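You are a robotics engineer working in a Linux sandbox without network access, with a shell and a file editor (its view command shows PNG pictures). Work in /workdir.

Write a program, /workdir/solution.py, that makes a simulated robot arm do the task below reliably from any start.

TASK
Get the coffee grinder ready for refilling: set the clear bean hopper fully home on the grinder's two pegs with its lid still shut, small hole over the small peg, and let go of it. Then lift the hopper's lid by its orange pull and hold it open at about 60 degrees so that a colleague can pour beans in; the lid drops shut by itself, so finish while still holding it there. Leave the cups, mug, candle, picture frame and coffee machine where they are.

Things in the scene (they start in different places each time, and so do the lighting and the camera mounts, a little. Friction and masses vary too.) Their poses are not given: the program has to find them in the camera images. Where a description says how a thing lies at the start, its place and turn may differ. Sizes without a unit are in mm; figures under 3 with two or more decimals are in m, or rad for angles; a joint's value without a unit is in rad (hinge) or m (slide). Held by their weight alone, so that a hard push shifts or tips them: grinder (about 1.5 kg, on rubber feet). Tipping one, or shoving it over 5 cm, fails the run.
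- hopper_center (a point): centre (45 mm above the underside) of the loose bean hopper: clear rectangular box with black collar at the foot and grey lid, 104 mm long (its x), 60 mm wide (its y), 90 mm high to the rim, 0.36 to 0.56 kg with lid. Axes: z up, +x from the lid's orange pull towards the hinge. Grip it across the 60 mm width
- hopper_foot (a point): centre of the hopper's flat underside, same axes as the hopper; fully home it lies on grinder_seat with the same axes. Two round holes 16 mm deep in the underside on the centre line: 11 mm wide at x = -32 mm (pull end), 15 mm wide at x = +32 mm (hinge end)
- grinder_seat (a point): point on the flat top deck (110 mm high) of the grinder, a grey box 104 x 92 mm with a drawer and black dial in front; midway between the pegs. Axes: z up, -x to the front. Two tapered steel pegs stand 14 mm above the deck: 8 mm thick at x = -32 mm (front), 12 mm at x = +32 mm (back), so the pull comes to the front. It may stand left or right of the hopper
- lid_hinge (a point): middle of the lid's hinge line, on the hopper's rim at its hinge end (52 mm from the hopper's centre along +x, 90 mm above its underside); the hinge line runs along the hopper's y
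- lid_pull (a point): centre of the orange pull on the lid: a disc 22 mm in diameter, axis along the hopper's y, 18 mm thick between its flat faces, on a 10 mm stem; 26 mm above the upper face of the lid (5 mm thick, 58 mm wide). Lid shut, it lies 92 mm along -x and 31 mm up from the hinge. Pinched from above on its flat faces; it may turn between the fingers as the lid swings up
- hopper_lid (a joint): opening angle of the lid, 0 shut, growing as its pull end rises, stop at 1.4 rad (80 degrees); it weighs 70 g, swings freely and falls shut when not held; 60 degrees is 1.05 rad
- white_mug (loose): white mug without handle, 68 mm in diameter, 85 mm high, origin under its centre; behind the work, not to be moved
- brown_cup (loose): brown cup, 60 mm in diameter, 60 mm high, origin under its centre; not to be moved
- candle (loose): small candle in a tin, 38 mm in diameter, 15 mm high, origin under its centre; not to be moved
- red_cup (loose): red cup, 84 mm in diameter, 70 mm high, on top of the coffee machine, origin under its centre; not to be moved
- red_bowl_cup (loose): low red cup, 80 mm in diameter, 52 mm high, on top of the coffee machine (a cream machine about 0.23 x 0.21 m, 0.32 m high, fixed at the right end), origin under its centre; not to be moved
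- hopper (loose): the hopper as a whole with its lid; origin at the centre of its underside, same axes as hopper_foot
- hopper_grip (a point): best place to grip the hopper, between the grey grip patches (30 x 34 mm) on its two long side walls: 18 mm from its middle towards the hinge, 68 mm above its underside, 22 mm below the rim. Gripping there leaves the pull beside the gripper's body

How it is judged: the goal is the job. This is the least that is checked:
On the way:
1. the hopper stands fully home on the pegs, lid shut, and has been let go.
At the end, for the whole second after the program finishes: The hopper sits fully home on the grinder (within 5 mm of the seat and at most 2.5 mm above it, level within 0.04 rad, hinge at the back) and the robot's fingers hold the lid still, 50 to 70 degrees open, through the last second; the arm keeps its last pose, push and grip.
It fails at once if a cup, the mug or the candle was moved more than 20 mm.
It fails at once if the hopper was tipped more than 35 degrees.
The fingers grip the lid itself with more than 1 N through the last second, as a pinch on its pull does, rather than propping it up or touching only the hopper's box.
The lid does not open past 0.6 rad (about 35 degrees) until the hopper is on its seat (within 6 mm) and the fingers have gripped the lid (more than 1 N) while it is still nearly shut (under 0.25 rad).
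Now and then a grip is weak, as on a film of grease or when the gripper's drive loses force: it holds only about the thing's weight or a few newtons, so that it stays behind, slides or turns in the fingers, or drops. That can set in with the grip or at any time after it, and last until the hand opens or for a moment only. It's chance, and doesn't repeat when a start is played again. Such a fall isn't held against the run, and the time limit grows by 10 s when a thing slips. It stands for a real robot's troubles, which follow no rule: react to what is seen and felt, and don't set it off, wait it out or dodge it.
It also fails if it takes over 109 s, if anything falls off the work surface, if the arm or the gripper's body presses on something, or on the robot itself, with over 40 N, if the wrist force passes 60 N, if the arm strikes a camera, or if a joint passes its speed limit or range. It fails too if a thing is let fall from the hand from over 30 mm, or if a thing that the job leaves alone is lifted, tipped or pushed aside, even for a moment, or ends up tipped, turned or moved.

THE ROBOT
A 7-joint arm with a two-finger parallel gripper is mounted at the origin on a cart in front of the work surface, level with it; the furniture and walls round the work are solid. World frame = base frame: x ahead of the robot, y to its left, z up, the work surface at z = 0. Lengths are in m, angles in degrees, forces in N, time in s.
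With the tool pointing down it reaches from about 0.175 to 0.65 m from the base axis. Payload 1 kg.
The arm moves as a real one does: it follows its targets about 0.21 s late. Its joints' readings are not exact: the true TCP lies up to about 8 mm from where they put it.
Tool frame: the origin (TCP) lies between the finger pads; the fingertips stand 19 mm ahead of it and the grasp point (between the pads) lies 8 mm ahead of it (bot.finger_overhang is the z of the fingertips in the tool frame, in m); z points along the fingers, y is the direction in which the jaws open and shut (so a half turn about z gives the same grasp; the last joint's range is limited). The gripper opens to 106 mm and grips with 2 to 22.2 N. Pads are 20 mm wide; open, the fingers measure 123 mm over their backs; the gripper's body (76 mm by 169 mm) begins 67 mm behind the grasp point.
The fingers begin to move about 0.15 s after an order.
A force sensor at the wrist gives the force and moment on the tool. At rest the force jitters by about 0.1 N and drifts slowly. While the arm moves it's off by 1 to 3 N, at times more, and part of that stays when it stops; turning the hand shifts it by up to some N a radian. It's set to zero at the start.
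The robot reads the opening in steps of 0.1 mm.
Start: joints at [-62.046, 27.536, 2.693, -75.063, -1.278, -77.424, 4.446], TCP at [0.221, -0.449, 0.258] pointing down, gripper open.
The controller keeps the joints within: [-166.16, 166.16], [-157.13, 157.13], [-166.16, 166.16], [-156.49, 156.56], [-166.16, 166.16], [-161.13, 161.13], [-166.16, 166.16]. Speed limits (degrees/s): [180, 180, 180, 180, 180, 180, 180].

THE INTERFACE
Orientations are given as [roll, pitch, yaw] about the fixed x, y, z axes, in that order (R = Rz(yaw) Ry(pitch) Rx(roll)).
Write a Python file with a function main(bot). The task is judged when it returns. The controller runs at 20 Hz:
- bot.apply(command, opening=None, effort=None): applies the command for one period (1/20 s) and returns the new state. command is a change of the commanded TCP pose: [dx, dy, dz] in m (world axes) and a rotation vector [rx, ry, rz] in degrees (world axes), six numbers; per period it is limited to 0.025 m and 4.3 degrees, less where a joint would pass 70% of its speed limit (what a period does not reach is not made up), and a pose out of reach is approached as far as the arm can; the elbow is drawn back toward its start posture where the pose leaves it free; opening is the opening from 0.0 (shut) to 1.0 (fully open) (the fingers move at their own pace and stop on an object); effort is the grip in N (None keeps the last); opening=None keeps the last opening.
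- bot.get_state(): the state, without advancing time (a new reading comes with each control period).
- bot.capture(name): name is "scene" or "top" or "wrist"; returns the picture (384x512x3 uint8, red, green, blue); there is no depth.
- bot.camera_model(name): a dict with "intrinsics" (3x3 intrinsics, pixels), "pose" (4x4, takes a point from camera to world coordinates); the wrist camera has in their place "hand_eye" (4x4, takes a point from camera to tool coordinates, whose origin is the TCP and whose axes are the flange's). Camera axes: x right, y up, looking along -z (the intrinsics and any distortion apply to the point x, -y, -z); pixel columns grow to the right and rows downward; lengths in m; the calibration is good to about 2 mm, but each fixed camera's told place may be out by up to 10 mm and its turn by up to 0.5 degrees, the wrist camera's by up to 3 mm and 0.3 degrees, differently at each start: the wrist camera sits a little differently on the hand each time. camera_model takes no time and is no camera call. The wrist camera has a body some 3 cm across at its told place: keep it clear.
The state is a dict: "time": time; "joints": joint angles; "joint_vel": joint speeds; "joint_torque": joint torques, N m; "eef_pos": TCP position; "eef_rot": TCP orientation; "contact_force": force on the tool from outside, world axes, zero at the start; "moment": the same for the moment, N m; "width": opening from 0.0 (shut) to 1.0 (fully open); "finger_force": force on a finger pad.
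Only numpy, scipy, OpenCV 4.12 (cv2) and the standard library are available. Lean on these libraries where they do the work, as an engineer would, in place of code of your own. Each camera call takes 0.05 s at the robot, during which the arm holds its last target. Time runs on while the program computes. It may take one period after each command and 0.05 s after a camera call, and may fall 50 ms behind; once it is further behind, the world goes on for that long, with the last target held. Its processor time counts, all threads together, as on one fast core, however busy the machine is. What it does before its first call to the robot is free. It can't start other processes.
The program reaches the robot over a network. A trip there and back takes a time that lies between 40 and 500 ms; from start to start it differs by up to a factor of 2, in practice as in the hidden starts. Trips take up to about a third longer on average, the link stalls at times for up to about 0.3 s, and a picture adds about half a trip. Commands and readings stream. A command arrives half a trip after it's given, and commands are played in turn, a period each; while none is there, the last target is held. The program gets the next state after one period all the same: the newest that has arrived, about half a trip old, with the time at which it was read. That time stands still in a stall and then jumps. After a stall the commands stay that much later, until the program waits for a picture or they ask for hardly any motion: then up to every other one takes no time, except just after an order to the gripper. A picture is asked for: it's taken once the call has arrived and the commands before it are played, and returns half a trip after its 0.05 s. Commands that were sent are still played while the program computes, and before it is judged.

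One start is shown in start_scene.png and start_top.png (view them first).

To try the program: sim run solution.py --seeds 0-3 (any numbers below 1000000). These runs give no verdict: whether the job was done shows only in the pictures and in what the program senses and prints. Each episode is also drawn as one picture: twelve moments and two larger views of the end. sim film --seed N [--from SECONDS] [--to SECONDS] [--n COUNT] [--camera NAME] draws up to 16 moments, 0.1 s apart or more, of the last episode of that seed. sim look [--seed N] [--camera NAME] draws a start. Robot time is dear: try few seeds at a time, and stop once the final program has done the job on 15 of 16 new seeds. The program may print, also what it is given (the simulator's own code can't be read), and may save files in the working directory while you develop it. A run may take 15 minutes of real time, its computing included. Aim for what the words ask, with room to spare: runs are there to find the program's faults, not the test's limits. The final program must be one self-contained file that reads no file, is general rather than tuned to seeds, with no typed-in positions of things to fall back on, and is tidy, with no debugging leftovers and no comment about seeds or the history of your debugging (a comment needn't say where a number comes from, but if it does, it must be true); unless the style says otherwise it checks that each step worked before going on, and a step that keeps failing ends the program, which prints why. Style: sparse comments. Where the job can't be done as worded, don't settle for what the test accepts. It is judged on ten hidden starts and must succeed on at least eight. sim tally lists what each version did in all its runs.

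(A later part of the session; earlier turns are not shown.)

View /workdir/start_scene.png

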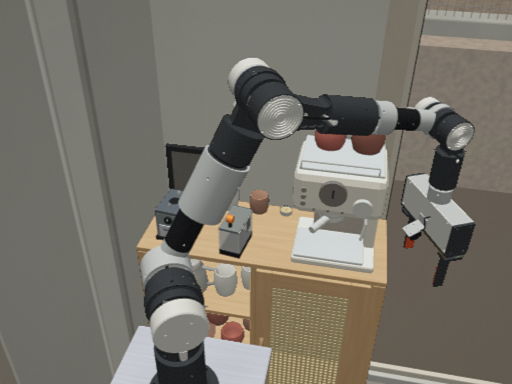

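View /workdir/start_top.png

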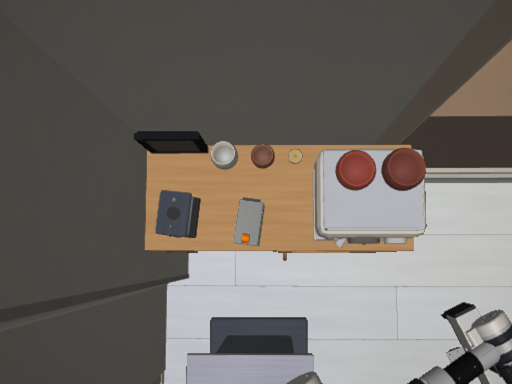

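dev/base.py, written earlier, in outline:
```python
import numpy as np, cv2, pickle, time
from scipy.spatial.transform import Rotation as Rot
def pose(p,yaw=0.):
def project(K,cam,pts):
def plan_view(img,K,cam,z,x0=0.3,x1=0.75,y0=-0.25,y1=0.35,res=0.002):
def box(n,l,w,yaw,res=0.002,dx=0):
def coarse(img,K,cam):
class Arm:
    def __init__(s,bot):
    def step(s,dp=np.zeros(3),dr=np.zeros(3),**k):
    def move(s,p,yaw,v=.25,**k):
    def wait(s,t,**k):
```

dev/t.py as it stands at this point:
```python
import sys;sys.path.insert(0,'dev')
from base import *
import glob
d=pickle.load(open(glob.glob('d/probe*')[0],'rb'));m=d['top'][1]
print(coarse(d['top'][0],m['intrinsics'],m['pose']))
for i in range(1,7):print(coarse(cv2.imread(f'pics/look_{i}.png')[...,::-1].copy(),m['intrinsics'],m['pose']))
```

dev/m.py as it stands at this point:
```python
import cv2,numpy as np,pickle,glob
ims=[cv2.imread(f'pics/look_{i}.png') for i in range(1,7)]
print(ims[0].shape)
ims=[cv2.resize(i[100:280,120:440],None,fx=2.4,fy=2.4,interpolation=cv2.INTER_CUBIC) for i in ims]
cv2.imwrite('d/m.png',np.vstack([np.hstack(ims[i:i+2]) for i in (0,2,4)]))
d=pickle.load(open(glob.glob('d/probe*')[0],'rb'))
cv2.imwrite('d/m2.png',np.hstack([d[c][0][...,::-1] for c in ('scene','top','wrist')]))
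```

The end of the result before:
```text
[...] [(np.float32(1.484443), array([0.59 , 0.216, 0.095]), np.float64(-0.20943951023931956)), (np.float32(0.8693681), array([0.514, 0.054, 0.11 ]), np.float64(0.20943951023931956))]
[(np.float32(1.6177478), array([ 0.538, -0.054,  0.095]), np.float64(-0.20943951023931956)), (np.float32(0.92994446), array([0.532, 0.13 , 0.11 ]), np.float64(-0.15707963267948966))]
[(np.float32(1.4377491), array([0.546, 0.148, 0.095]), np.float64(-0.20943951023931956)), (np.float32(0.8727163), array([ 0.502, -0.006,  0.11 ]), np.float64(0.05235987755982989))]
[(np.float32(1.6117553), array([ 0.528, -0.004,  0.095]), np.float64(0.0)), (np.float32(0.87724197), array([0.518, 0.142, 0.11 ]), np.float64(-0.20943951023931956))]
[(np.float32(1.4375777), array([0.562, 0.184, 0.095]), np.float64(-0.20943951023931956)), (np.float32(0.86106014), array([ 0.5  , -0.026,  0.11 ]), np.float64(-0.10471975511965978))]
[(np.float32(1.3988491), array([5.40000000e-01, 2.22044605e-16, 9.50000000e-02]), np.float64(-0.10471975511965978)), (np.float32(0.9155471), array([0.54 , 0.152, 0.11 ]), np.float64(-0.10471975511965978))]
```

```bash
cd /workdir; sim run dev/ex1.py --seeds 1-2; cat > dev/show.py <<'E'
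import sys,glob,pickle,cv2,numpy as np
f=sorted(glob.glob('d/'+sys.argv[1]+'*.pkl'))[int(sys.argv[2])]
sh=pickle.load(open(f,'rb'))[0]
ims=[]
for t,im,m,st in sh:
    im=im[...,::-1].copy();cv2.putText(im,t,(5,20),0,.6,(0,255,0),2);ims.append(im)
while len(ims)%4:ims.append(ims[0]*0)
cv2.imwrite('d/m.png',np.vstack([np.hstack(ims[i:i+4]) for i in range(0,len(ims),4)]))
E
python3 dev/show.py ex1 0
```

View /workdir/d/m.png

```text
seed 1: stopped at 17.42 s: the arm or the gripper's body pressed on something with over 40 N (arm wrist1 on wall_pillar_1_c0) (17.42 s, 0.3 s of it while the program computed)
  peaks (forces smoothed over 0.04 s; joint_speed as a share of its limit): {'wrist_N': 4.33, 'joint_speed': 0.35}
  printed:
    top 0.45 [ 0.2202 -0.4456  0.2548] [ 0.0003  0.0001 -0.    ] [-179.8413    0.4825  -63.7707] [0.1477 0.2724 0.1021] 1.0000849537474041 0.0
    (np.float32(1.497634), array([0.554, 0.198, 0.095]), np.float64(-0.3141592653589793)) (np.float32(0.8771439), array([0.476, 0.042, 0.11 ]), np.float64(0.20943951023931956))
    over 5.7833 [0.42 0.08 0.3 ] [ 0.0004 -0.0031  0.0027] [179.854   -0.4866  -0.0283] [0.6982 1.6799 0.1244] 1.0000849537474041 0.0
    g0.27_-0.03 7.6583 [0.4467 0.0358 0.27  ] [ 0.0004 -0.0031  0.0027] [179.8578  -0.4957  11.9752] [0.4394 1.9895 0.1957] 1.0000849537474041 0.0
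    g0.27_0.018 9.4333 [0.4936 0.0457 0.27  ] [ 0.0004 -0.0031  0.0027] [179.8551  -0.4881  11.9716] [0.5869 2.0507 0.0281] 1.0000849537474041 0.0
    g0.19_-0.03 11.5083 [0.4467 0.0358 0.19  ] [-0.0003 -0.0032  0.0024] [179.863   -0.4175  11.971 ] [ 0.9019  1.8006 -0.0749] 1.0000849537474041 0.0
    g0.19_0.018 13.2833 [0.4936 0.0457 0.19  ] [ 0.0004 -0.0031  0.0027] [179.8564  -0.4887  11.9674] [0.6056 2.069  0.1338] 1.0000849537474041 0.0
    g0.15_0.018 15.0667 [0.4936 0.0457 0.15  ] [ 0.0001 -0.0031  0.0026] [179.8586  -0.4612  11.9709] [0.6    2.1054 0.1519] 1.0000849537474041 0.0
seed 2: ran (25.33 s, 0.26 s of it while the program computed)
  peaks (forces smoothed over 0.04 s; joint_speed as a share of its limit): {'wrist_N': 7.47, 'joint_speed': 0.24}
  printed:
    top 0.3833 [ 0.2202 -0.4456  0.2548] [0.0001 0.     0.    ] [-179.8543    0.4815  -63.7878] [ 0.0364 -0.1833 -0.1221] 1.0000849537474041 0.0
    (np.float32(1.611502), array([ 0.522, -0.066,  0.095]), np.float64(-0.2617993877991494)) (np.float32(0.91131043), array([0.52 , 0.124, 0.11 ]), np.float64(-0.20943951023931956))
    over 5.5417 [0.42 0.08 0.3 ] [ 0.0004 -0.0031  0.0027] [179.8531  -0.4872  -0.0306] [-0.0731  0.5015  0.0185] 1.0000849537474041 0.0
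    g0.27_-0.03 7.5 [0.4907 0.1302 0.27  ] [ 0.0004 -0.0031  0.0027] [179.8547  -0.4898 -12.0337] [-0.0551  0.4386  0.1061] 1.0000849537474041 0.0
    g0.27_0.018 9.1417 [0.5376 0.1203 0.27  ] [ 0.0003 -0.0031  0.0027] [179.856   -0.4889 -12.0273] [ 0.2707  0.3403 -0.0795] 1.0000849537474041 0.0
    g0.19_-0.03 11.1083 [0.4907 0.1302 0.19  ] [-0.0001 -0.0032  0.0027] [179.8403  -0.4639 -12.0286] [0.1508 0.4288 0.1317] 1.0000849537474041 0.0
    g0.19_0.018 12.75 [0.5376 0.1203 0.19  ] [ 0.0004 -0.0035  0.0027] [179.8595  -0.4893 -12.0632] [0.1993 0.4567 0.0068] 1.0000849537474041 0.0
    g0.15_0.018 14.4 [0.5376 0.1203 0.15  ] [ 0.0003 -0.0031  0.0027] [179.8513  -0.4785 -12.0292] [ 0.3302  0.4584 -0.0666] 1.0000849537474041 0.0
    h0.25_-0.03 17.5583 [ 0.493  -0.0582  0.25  ] [ 0.0004 -0.0031  0.0027] [179.8618  -0.4884 -15.0224] [ 0.1496  0.4833 -0.0651] 1.0000849537474041 0.0
    h0.25_0.018 19.2083 [ 0.5394 -0.0707  0.25  ] [ 0.0004 -0.0031  0.0028] [179.8591  -0.4955 -15.0302] [-0.0111  0.6674 -0.022 ] 1.0000849537474041 0.0
    h0.17_-0.03 21.1667 [ 0.493  -0.0582  0.17  ] [ 0.0004 -0.0031  0.0028] [179.8578  -0.4966 -15.0301] [0.2098 0.3996 0.097 ] 1.0000849537474041 0.0
    h0.17_0.018 22.8083 [ 0.5394 -0.0707  0.17  ] [-0.001   0.0046  0.0011] [-179.6471   -0.0255  -14.9864] [-2.0653  7.1176 -0.1867] 1.0000849537474041 0.0
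    scene 23.8667 [ 0.5394 -0.0707  0.25  ] [ 0.0004 -0.0033 -0.0024] [179.8169  -0.471  -14.9821] [0.5376 0.5445 0.3166] 1.0000849537474041 0.0
seed 1 drawn, picture: /workdir/pics/film_3_1.png
seed 2 drawn, picture: /workdir/pics/film_3_2.png
2 run
```

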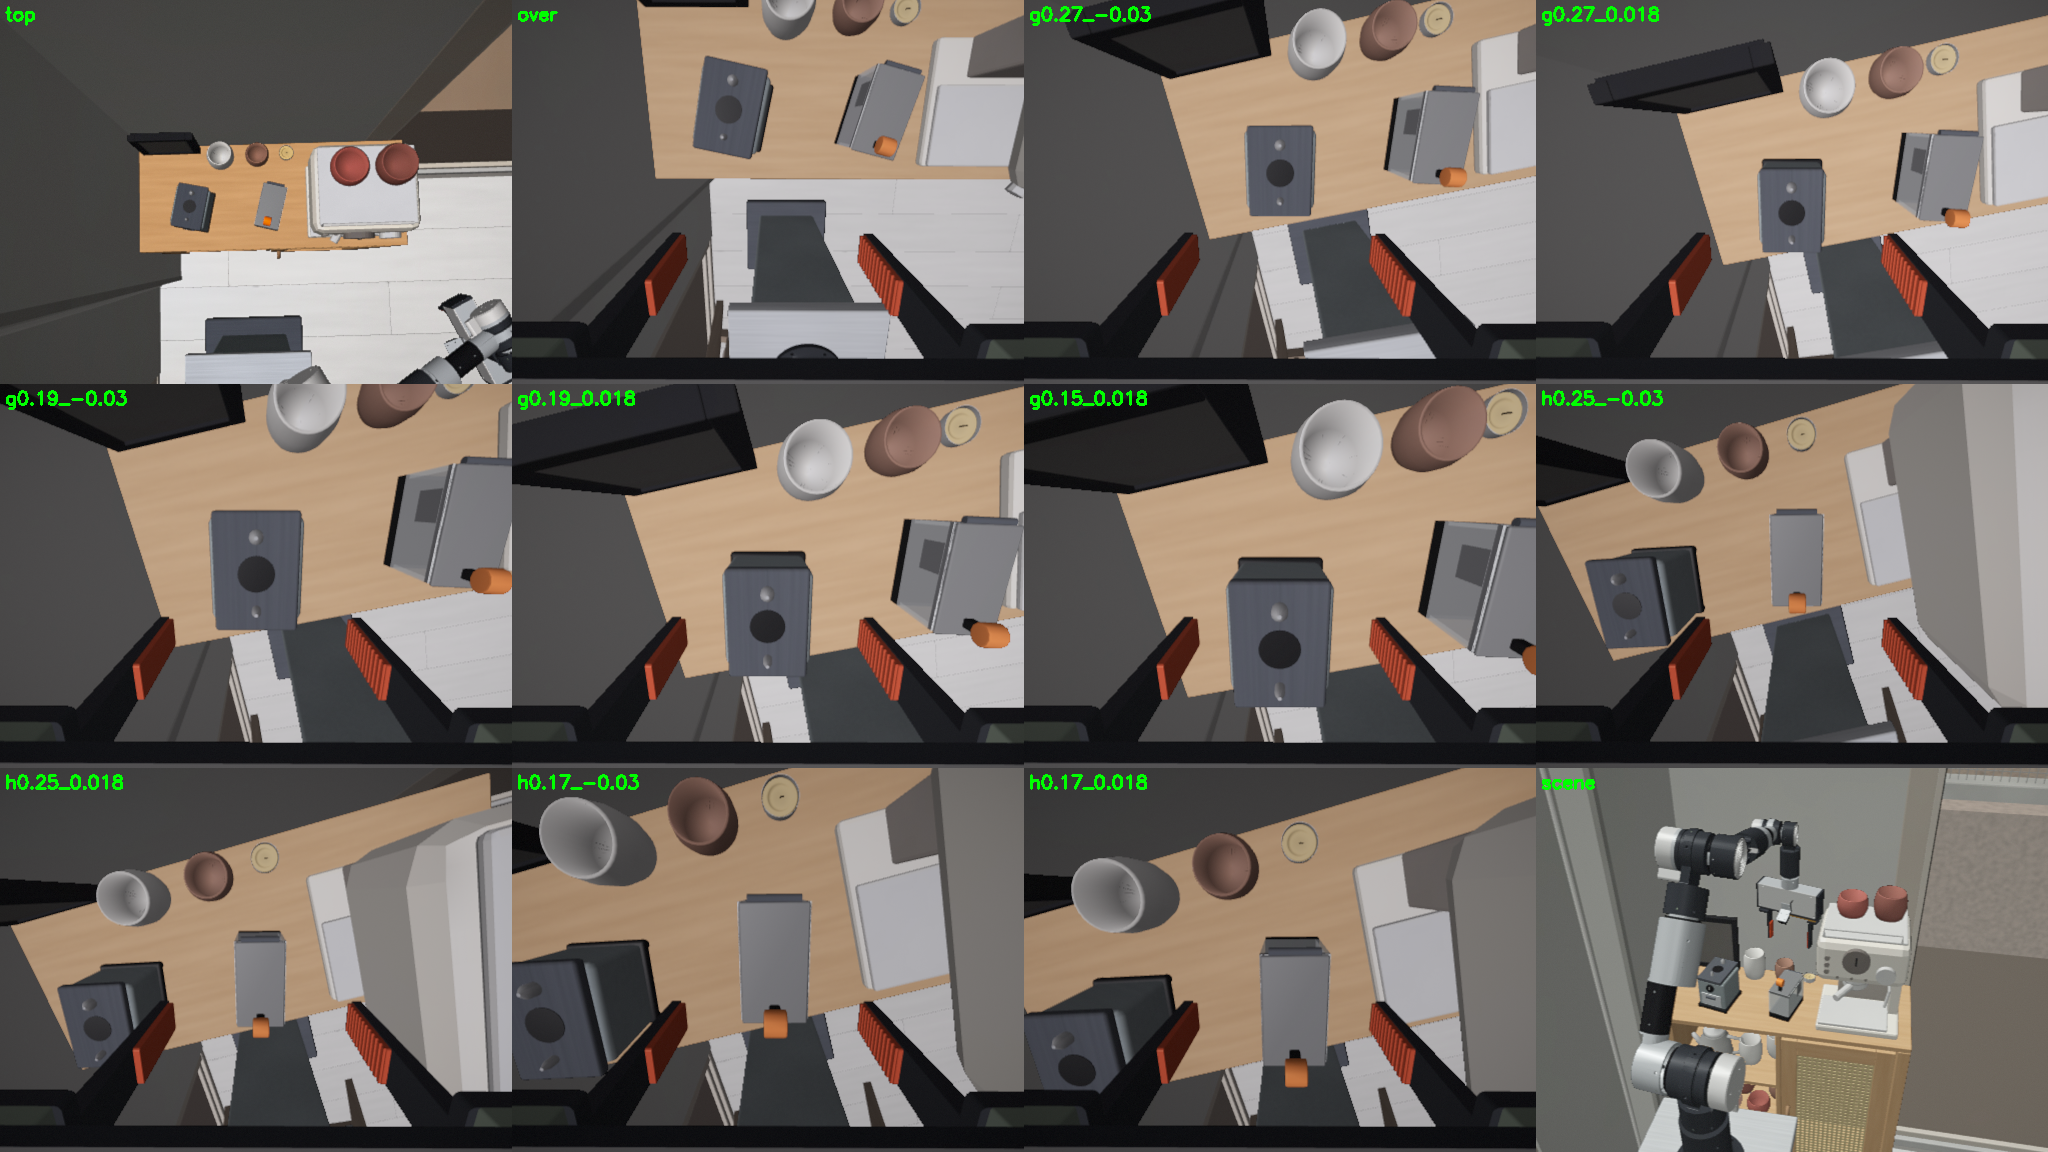

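View /workdir/pics/film_3_1.png

```bash
cd /workdir; sim film --seed 1 --from 17.3 --to 17.4 --n 1 --camera top;  sim film --seed 2 --from 22.5 --to 22.6 --n 1 --camera top; sim film --seed 2 --from 22.5 --to 22.6 --n 1 --camera xx; ls pics
```

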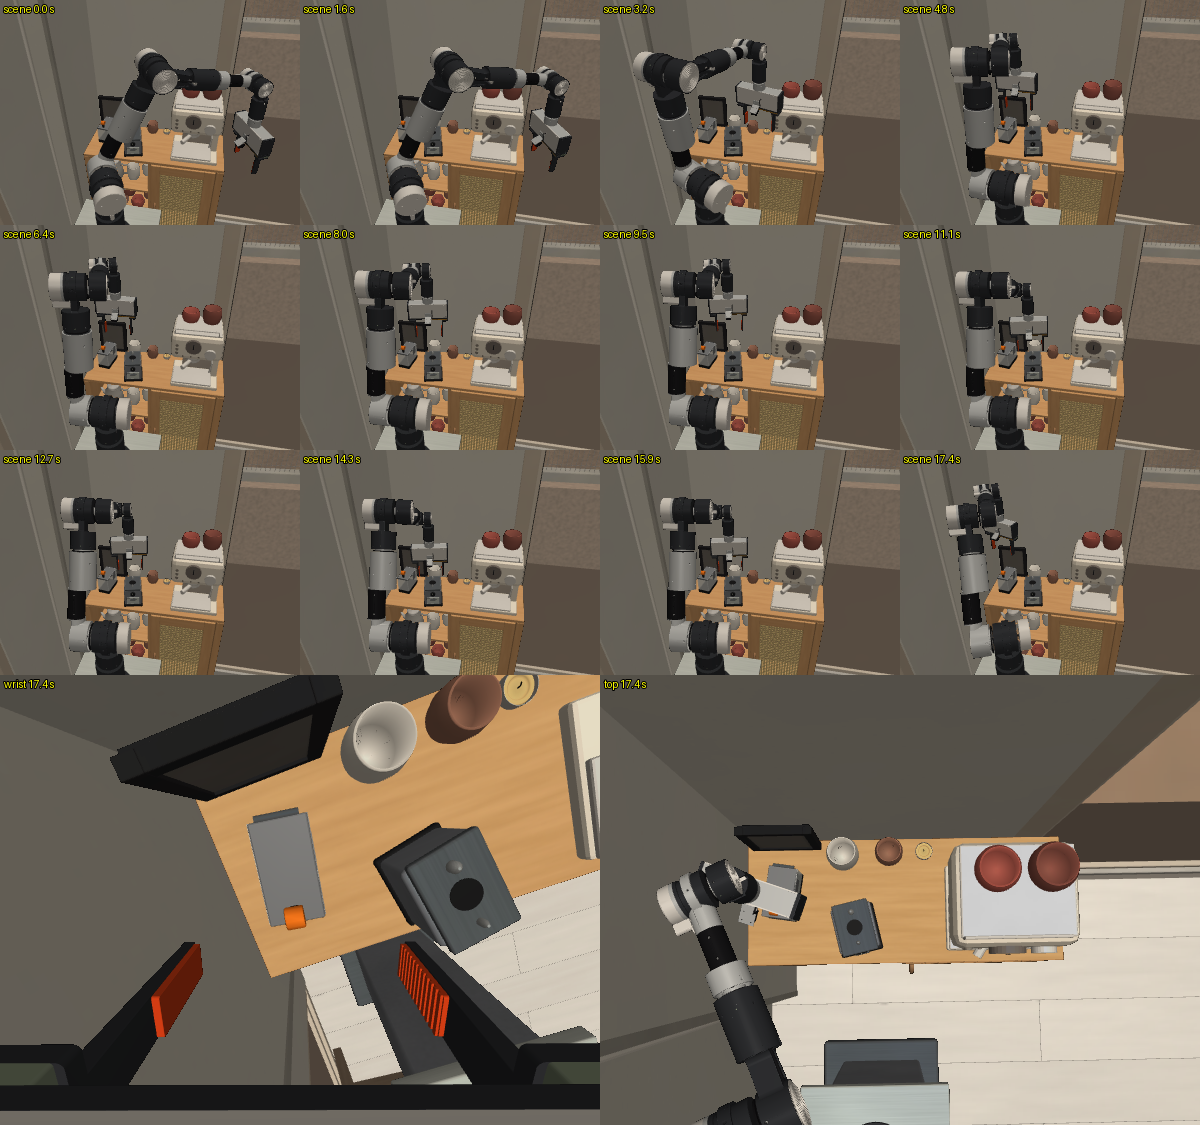

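```text
picture: /workdir/pics/part_0_1.png
picture: /workdir/pics/part_1_2.png
film_3_1.png
film_3_2.png
look_1.png
look_2.png
look_3.png
look_4.png
look_5.png
look_6.png
part_0_1.png
part_1_2.png
refused: cameras: scene, top, wrist
```

View /workdir/pics/part_0_1.png

View /workdir/pics/part_1_2.png

```bash
cd /workdir; for s in $(seq 7 30); do sim look --seed $s --camera top >/dev/null; done; cat > dev/m.py <<'E'
import cv2,numpy as np,pickle,glob
ims=[cv2.imread(f'pics/look_{i}.png') for i in range(7,31)]
ims=[cv2.resize(i[110:280,120:360],None,fx=2,fy=2,interpolation=cv2.INTER_CUBIC) for i in ims]
for i,m in enumerate(ims):cv2.putText(m,str(i+7),(5,20),0,.6,(0,255,0),2)
cv2.imwrite('d/m.png',np.vstack([np.hstack(ims[i:i+4]) for i in range(0,24,4)]))
E
python3 dev/m.py
```

View /workdir/d/m.png

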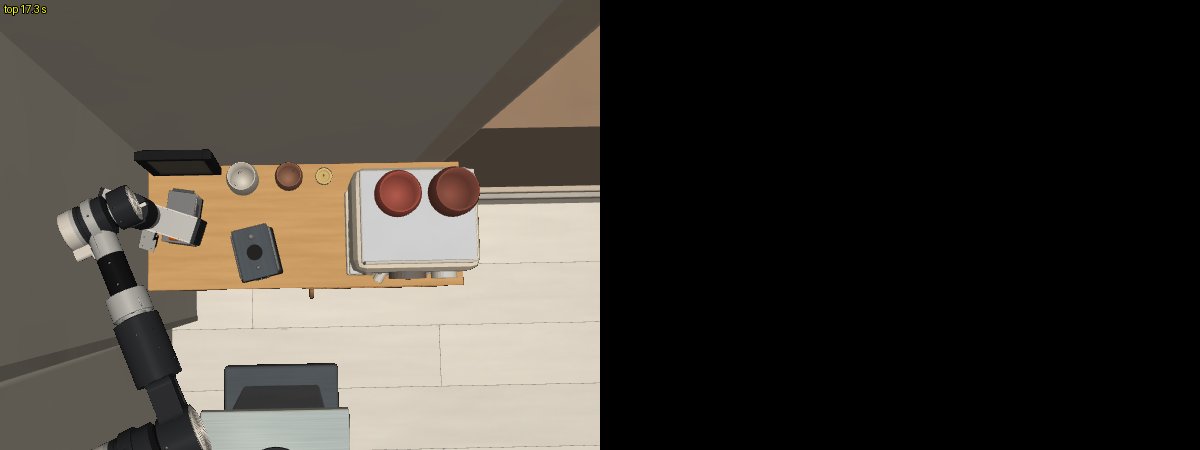

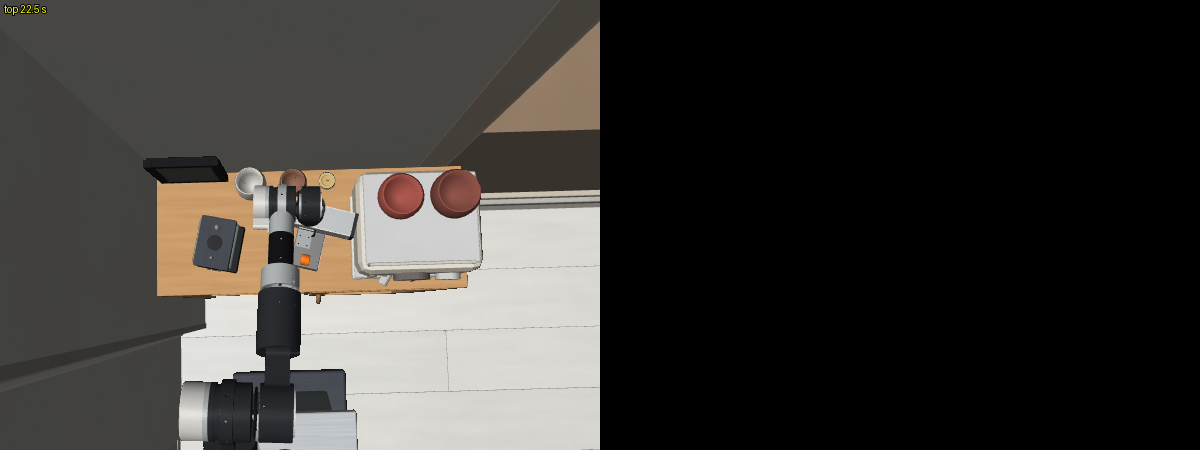

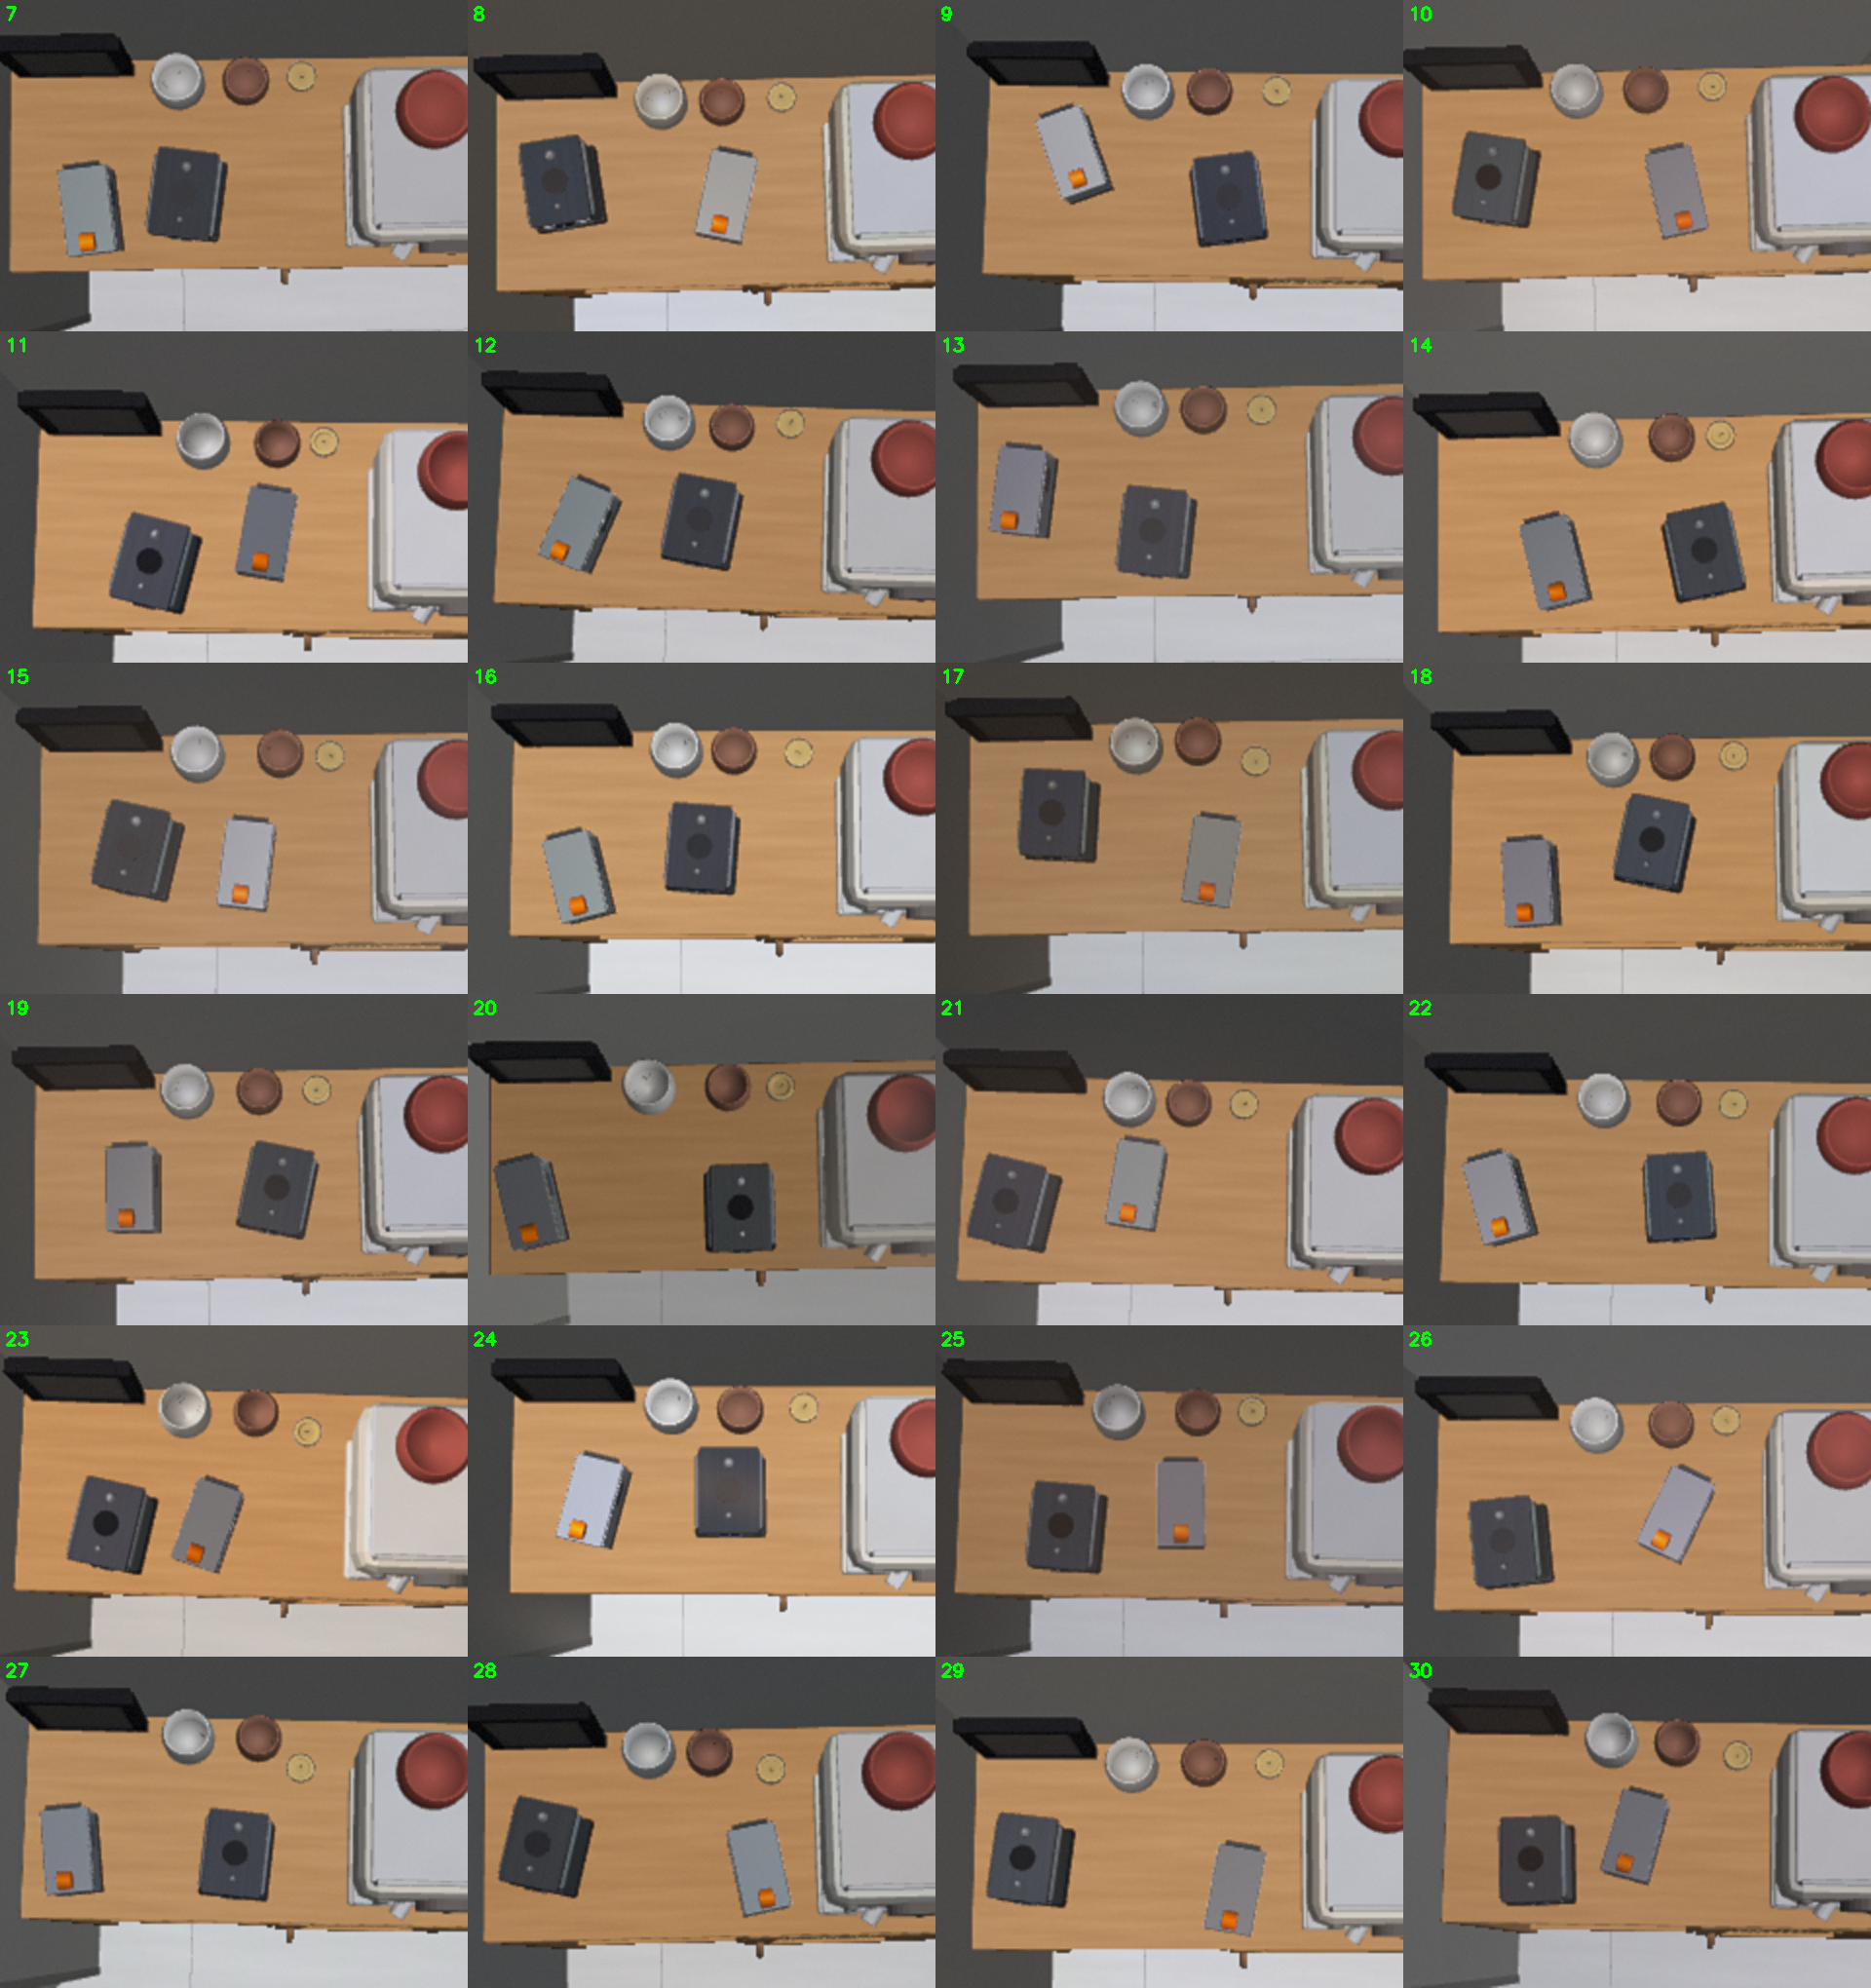

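```bash
cd /workdir; cat > dev/fk.py <<'E'
import sys;sys.path.insert(0,'dev')
from base import *
import glob
from scipy.optimize import least_squares
np.set_printoptions(precision=4,suppress=True,linewidth=200)
sh,log=pickle.load(open(sorted(glob.glob('d/ex1*'))[0],'rb'))
Q=np.radians([s['joints'] for p,s in log]);P=np.array([s['eef_pos'] for p,s in log]);R=Rot.from_euler('xyz',[s['eef_rot'] for p,s in log],degrees=True).as_matrix()
print(np.degrees(Q[::30]))
def fk(x,sg):
    T=np.tile(np.eye(3),(len(Q),1,1));p=np.zeros((len(Q),3))
    offs=[[0,0,0],[0,0,x[0]],[0,x[1],x[2]],[x[3],0,0],[x[4],x[5],x[6]],[x[7],0,0],[x[8],x[9],0]]
    for i,ax in enumerate('zyzyzyz'):
        p=p+T@np.array(offs[i],float);T=T@Rot.from_euler(ax,sg[i]*Q[:,i]).as_matrix()
    return p+T@np.array([0,0,x[10]]),T
import itertools
res=[]
for sg in itertools.product((1,-1),repeat=7):
    _,T=fk(np.zeros(11),sg);D=Rot.from_matrix(T.transpose(0,2,1)@R);res.append(((D*D.mean().inv()).magnitude().std(),sg,D.mean().as_rotvec(degrees=True)))
res.sort(key=lambda r:r[0]);print(res[:2]);sg=res[0][1]
r=least_squares(lambda x:(fk(x,sg)[0]-P).ravel(),np.zeros(11));print(r.x,abs(r.fun).max())
for t,im,m,st in sh: print(t,st['joints'],st['joint_torque'])
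im=sh[0][1];cv2.imwrite('d/m.png',cv2.resize(im[100:350,0:450,::-1],None,fx=4,fy=4,interpolation=cv2.INTER_CUBIC));print(sh[0][2])
E
python3 dev/fk.py
```

View /workdir/d/m.png

```text
[[ -62.0452   27.5378    2.7701  -75.5338   -1.1204  -77.4296    4.4462]
 [ -49.2537   10.0664    4.1124  -93.7319   -0.7726  -75.7615   -2.4107]
 [ -19.2916   -4.0562   11.3776 -101.7371    0.617   -81.7585    2.6575]
 [   3.8817   13.2516   13.7636  -87.3548   -3.4688  -79.3568   17.9409]
 [  11.5867   26.3808   10.473   -73.8564   -5.099   -79.8502   33.8961]
 [  10.9058   32.5022    9.2502  -66.8651   -5.4044  -80.5831   31.5954]
 [  12.5569   35.8121    5.886   -73.2965   -4.0697  -70.8018   30.7845]
 [  12.9242   39.0201    4.6988  -74.9724   -3.6357  -65.7989   30.0818]
 [   7.7543   31.2918    4.2304  -69.7034   -2.602   -78.6762   24.8055]
 [  -4.2125   27.4727    1.1397  -76.0834   -0.7778  -76.097    11.9943]
 [  -5.0453   31.996     1.9178  -78.3347   -1.333   -69.2612   12.0825]
 [  -5.7996   37.2184    3.1439  -74.7413   -1.6969  -67.9753   12.3614]]
[(np.float64(1.5924299257184058e-16), (1, 1, 1, -1, 1, -1, 1), array([ -0.,   0., 180.])), (np.float64(0.006987430484661072), (1, -1, 1, 1, 1, 1, 1), array([ -1.3144,  -0.3271, 179.9949]))]
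[ 0.2654  0.0782  0.3946 -0.     -0.     -0.0643  0.3206  0.      0.     -0.0441  0.2866] 4.440892098500626e-16
top [-62.0497  27.5362   2.7661 -75.5329  -1.1248 -77.4302   4.4464] [  0.0012 -20.4908  -1.1551   6.9922  -0.6253  -0.0019   0.0018]
over [  3.7396  13.2221  13.945  -87.3974  -3.5056 -79.3547  17.984 ] [  0.8675 -11.3773  -0.8301   8.2938  -0.3333  -0.138   -0.0341]
g0.27_-0.03 [ 11.5264  26.3634  10.5713 -73.8832  -5.1424 -79.8492  33.9342] [  0.9381 -16.4326  -1.2797   8.2958  -0.3254  -0.1435  -0.0342]
g0.27_0.018 [ 10.0428  33.2258  10.4632 -62.6199  -6.1156 -84.2778  31.4289] [  0.9598 -18.9616  -1.4986   8.355   -0.3256  -0.1462  -0.0397]
g0.19_-0.03 [ 15.1503  30.7135   4.6926 -81.9477  -3.0082 -67.1372  32.3718] [  0.9812 -17.5373  -1.7859   7.5845  -0.2924   0.1528  -0.0346]
g0.19_0.018 [ 12.2823  36.637    5.8442 -71.5445  -4.0503 -71.6439  30.2959] [  0.9759 -19.694   -1.8976   8.0633  -0.3061  -0.1445  -0.0411]
g0.15_0.018 [ 12.9188  39.0172   4.709  -74.9724  -3.6427 -65.7991  30.0864] [  0.9881 -20.195   -2.0405   6.1848  -0.2864   0.1857  -0.035 ]
h0.25_-0.03 [ -4.0924  27.318    0.9882 -76.4631  -0.7105 -75.7736  11.9787] [ -0.983  -20.3059  -0.4446   6.2455  -0.7962   0.1976   0.0368]
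h0.25_0.018 [ -6.7326  33.8489   4.1361 -65.4491  -2.5778 -80.3237  12.1494] [ -0.9841 -19.2433  -0.4984   8.0543  -0.8031  -0.1271   0.0405]
h0.17_-0.03 [ -3.8907  31.4222   0.6567 -84.9845  -0.6528 -63.139   11.9918] [  1.0006 -21.1874  -2.079    5.715   -0.2755   0.1991  -0.0365]
h0.17_0.018 [ -5.9057  37.3104   3.3404 -74.5409  -1.8146 -68.1088  12.4121] [ -4.3331 -19.8896  -2.9756   8.774   -2.0066   0.3998  -0.2025]
scene [ -6.9364  33.9417   4.4781 -66.2149  -2.8209 -79.5127  12.2583] [ -1.2315 -22.1502  -0.6702   7.8761  -0.8771  -0.1007   0.0442]
{'intrinsics': array([[587.2497,   0.    , 262.4171],
       [  0.    , 587.2497, 190.6127],
       [  0.    ,   0.    ,   1.    ]]), 'pose': array([[-0.0299,  0.9928, -0.1161,  0.3909],
       [-0.9995, -0.0306, -0.0038, -0.0516],
       [-0.0073,  0.116 ,  0.9932,  1.5186],
       [ 0.    ,  0.    ,  0.    ,  1.    ]])}
```

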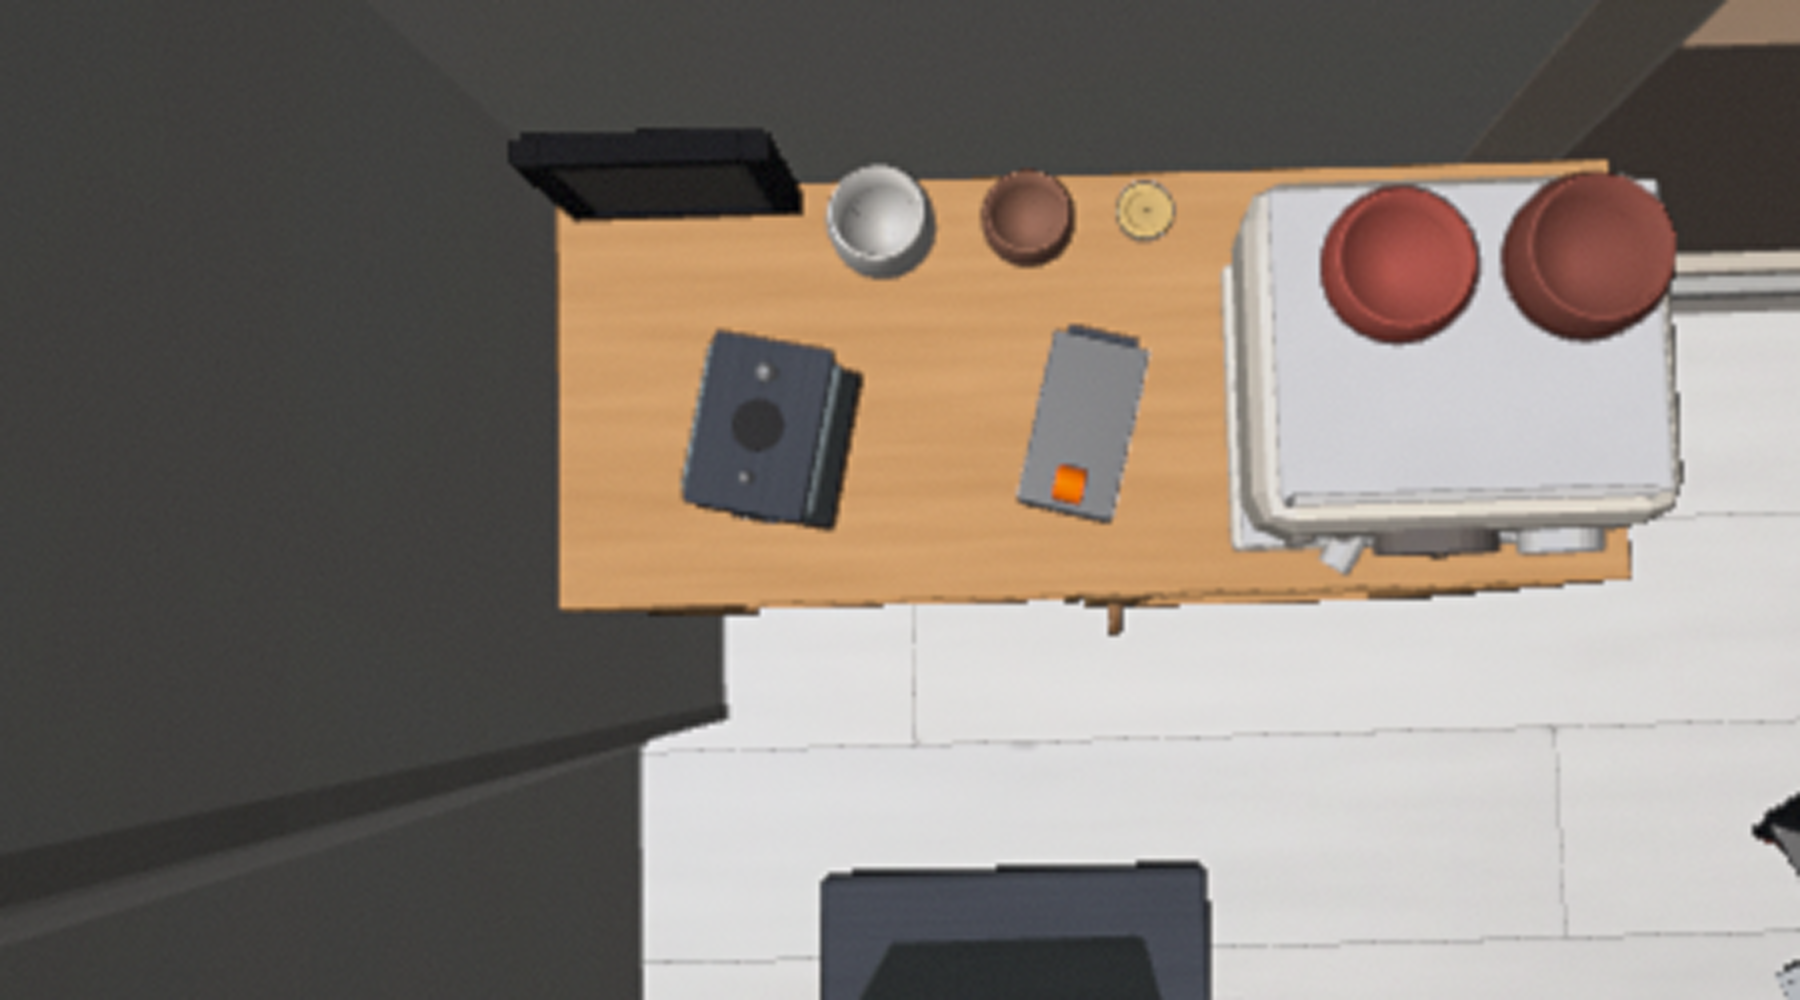

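```bash
cd /workdir; cat > dev/probe2.py <<'E'
import pickle,time
def main(bot):
    pickle.dump((bot.capture('top'),bot.camera_model('top'),bot.camera_model('wrist')),open('/workdir/d/top_%d.pkl'%(time.time()*1000),'wb'))
E
for s in 1 9 13 14 20 21 28 8; do sim run dev/probe2.py --seeds $s-$s >/dev/null; done
cat > dev/t.py <<'E'
import sys;sys.path.insert(0,'dev')
from base import *
import glob
np.set_printoptions(precision=4,suppress=True,linewidth=200)
out=[]
for f in sorted(glob.glob('d/top_*')):
    im,m,w=pickle.load(open(f,'rb'));h,g=coarse(im,m['intrinsics'],m['pose']);print(h[1],np.degrees(h[2]),g[1],np.degrees(g[2]),w['hand_eye'][:3,3])
    v,gr=plan_view(im,m['intrinsics'],m['pose'],0,.38,.72,-.25,.35,.001)
    wood=(v[...,0].astype(int)-v[...,2])>40
    print('  left',gr[0,np.where(wood[60:200].mean(0)>.5)[0].max(),1],'front',gr[np.where(wood[:,200:450].mean(1)>.5)[0].min(),0,0],'back',gr[np.where(wood[:,130:200].mean(1)>.5)[0].max(),0,0],'tray',gr[0,np.where(wood[80:200].mean(0)>.5)[0].min(),1])
    out.append(v[::-1,::-1,::-1])
cv2.imwrite('d/m.png',np.vstack([np.hstack(out[i:i+2]) for i in range(0,8,2)]))
E
python3 dev/t.py
```

View /workdir/d/m.png

```text
[0.554 0.198 0.095] -18.0 [0.476 0.042 0.11 ] 12.000000000000002 [ 0.0744 -0.0021 -0.1303]
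  left 0.2840000000000005 front 0.404 back 0.6760000000000003 tray -0.1469999999999999
[0.576 0.152 0.095] 18.0 [ 0.512 -0.048  0.11 ] 9.0 [ 0.0744 -0.0021 -0.1303]
  left 0.27500000000000047 front 0.41300000000000003 back 0.6940000000000003 tray -0.15699999999999992
[0.56  0.21  0.095] -12.000000000000002 [0.502 0.036 0.11 ] -6.000000000000001 [ 0.0744 -0.0021 -0.1303]
  left 0.28000000000000047 front 0.42500000000000004 back 0.6980000000000003 tray -0.1529999999999999
[0.49  0.122 0.095] 9.0 [ 0.494 -0.062  0.11 ] 12.000000000000002 [ 0.0744 -0.0021 -0.1303]
  left 0.28100000000000047 front 0.402 back 0.6820000000000003 tray -0.1509999999999999
[0.496 0.198 0.095] 6.000000000000001 [ 0.482 -0.066  0.11 ] 3.0000000000000004 [ 0.0744 -0.0021 -0.1303]
  left 0.26000000000000045 front 0.40700000000000003 back 0.6800000000000003 tray -0.17099999999999993
[0.546 0.046 0.095] -9.0 [0.516 0.192 0.11 ] -12.000000000000002 [ 0.0744 -0.0021 -0.1303]
  left 0.2830000000000005 front 0.42100000000000004 back 0.6950000000000003 tray -0.1509999999999999
[ 0.492 -0.074  0.095] 12.000000000000002 [0.518 0.184 0.11 ] -14.999999999999998 [ 0.0744 -0.0021 -0.1303]
  left 0.2830000000000005 front 0.403 back 0.6820000000000003 tray -0.1489999999999999
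[ 0.522 -0.038  0.095] -14.999999999999998 [0.54  0.164 0.11 ] 9.0 [ 0.0744 -0.0021 -0.1303]
  left 0.26500000000000046 front 0.405 back 0.6840000000000003 tray -0.16699999999999993
```

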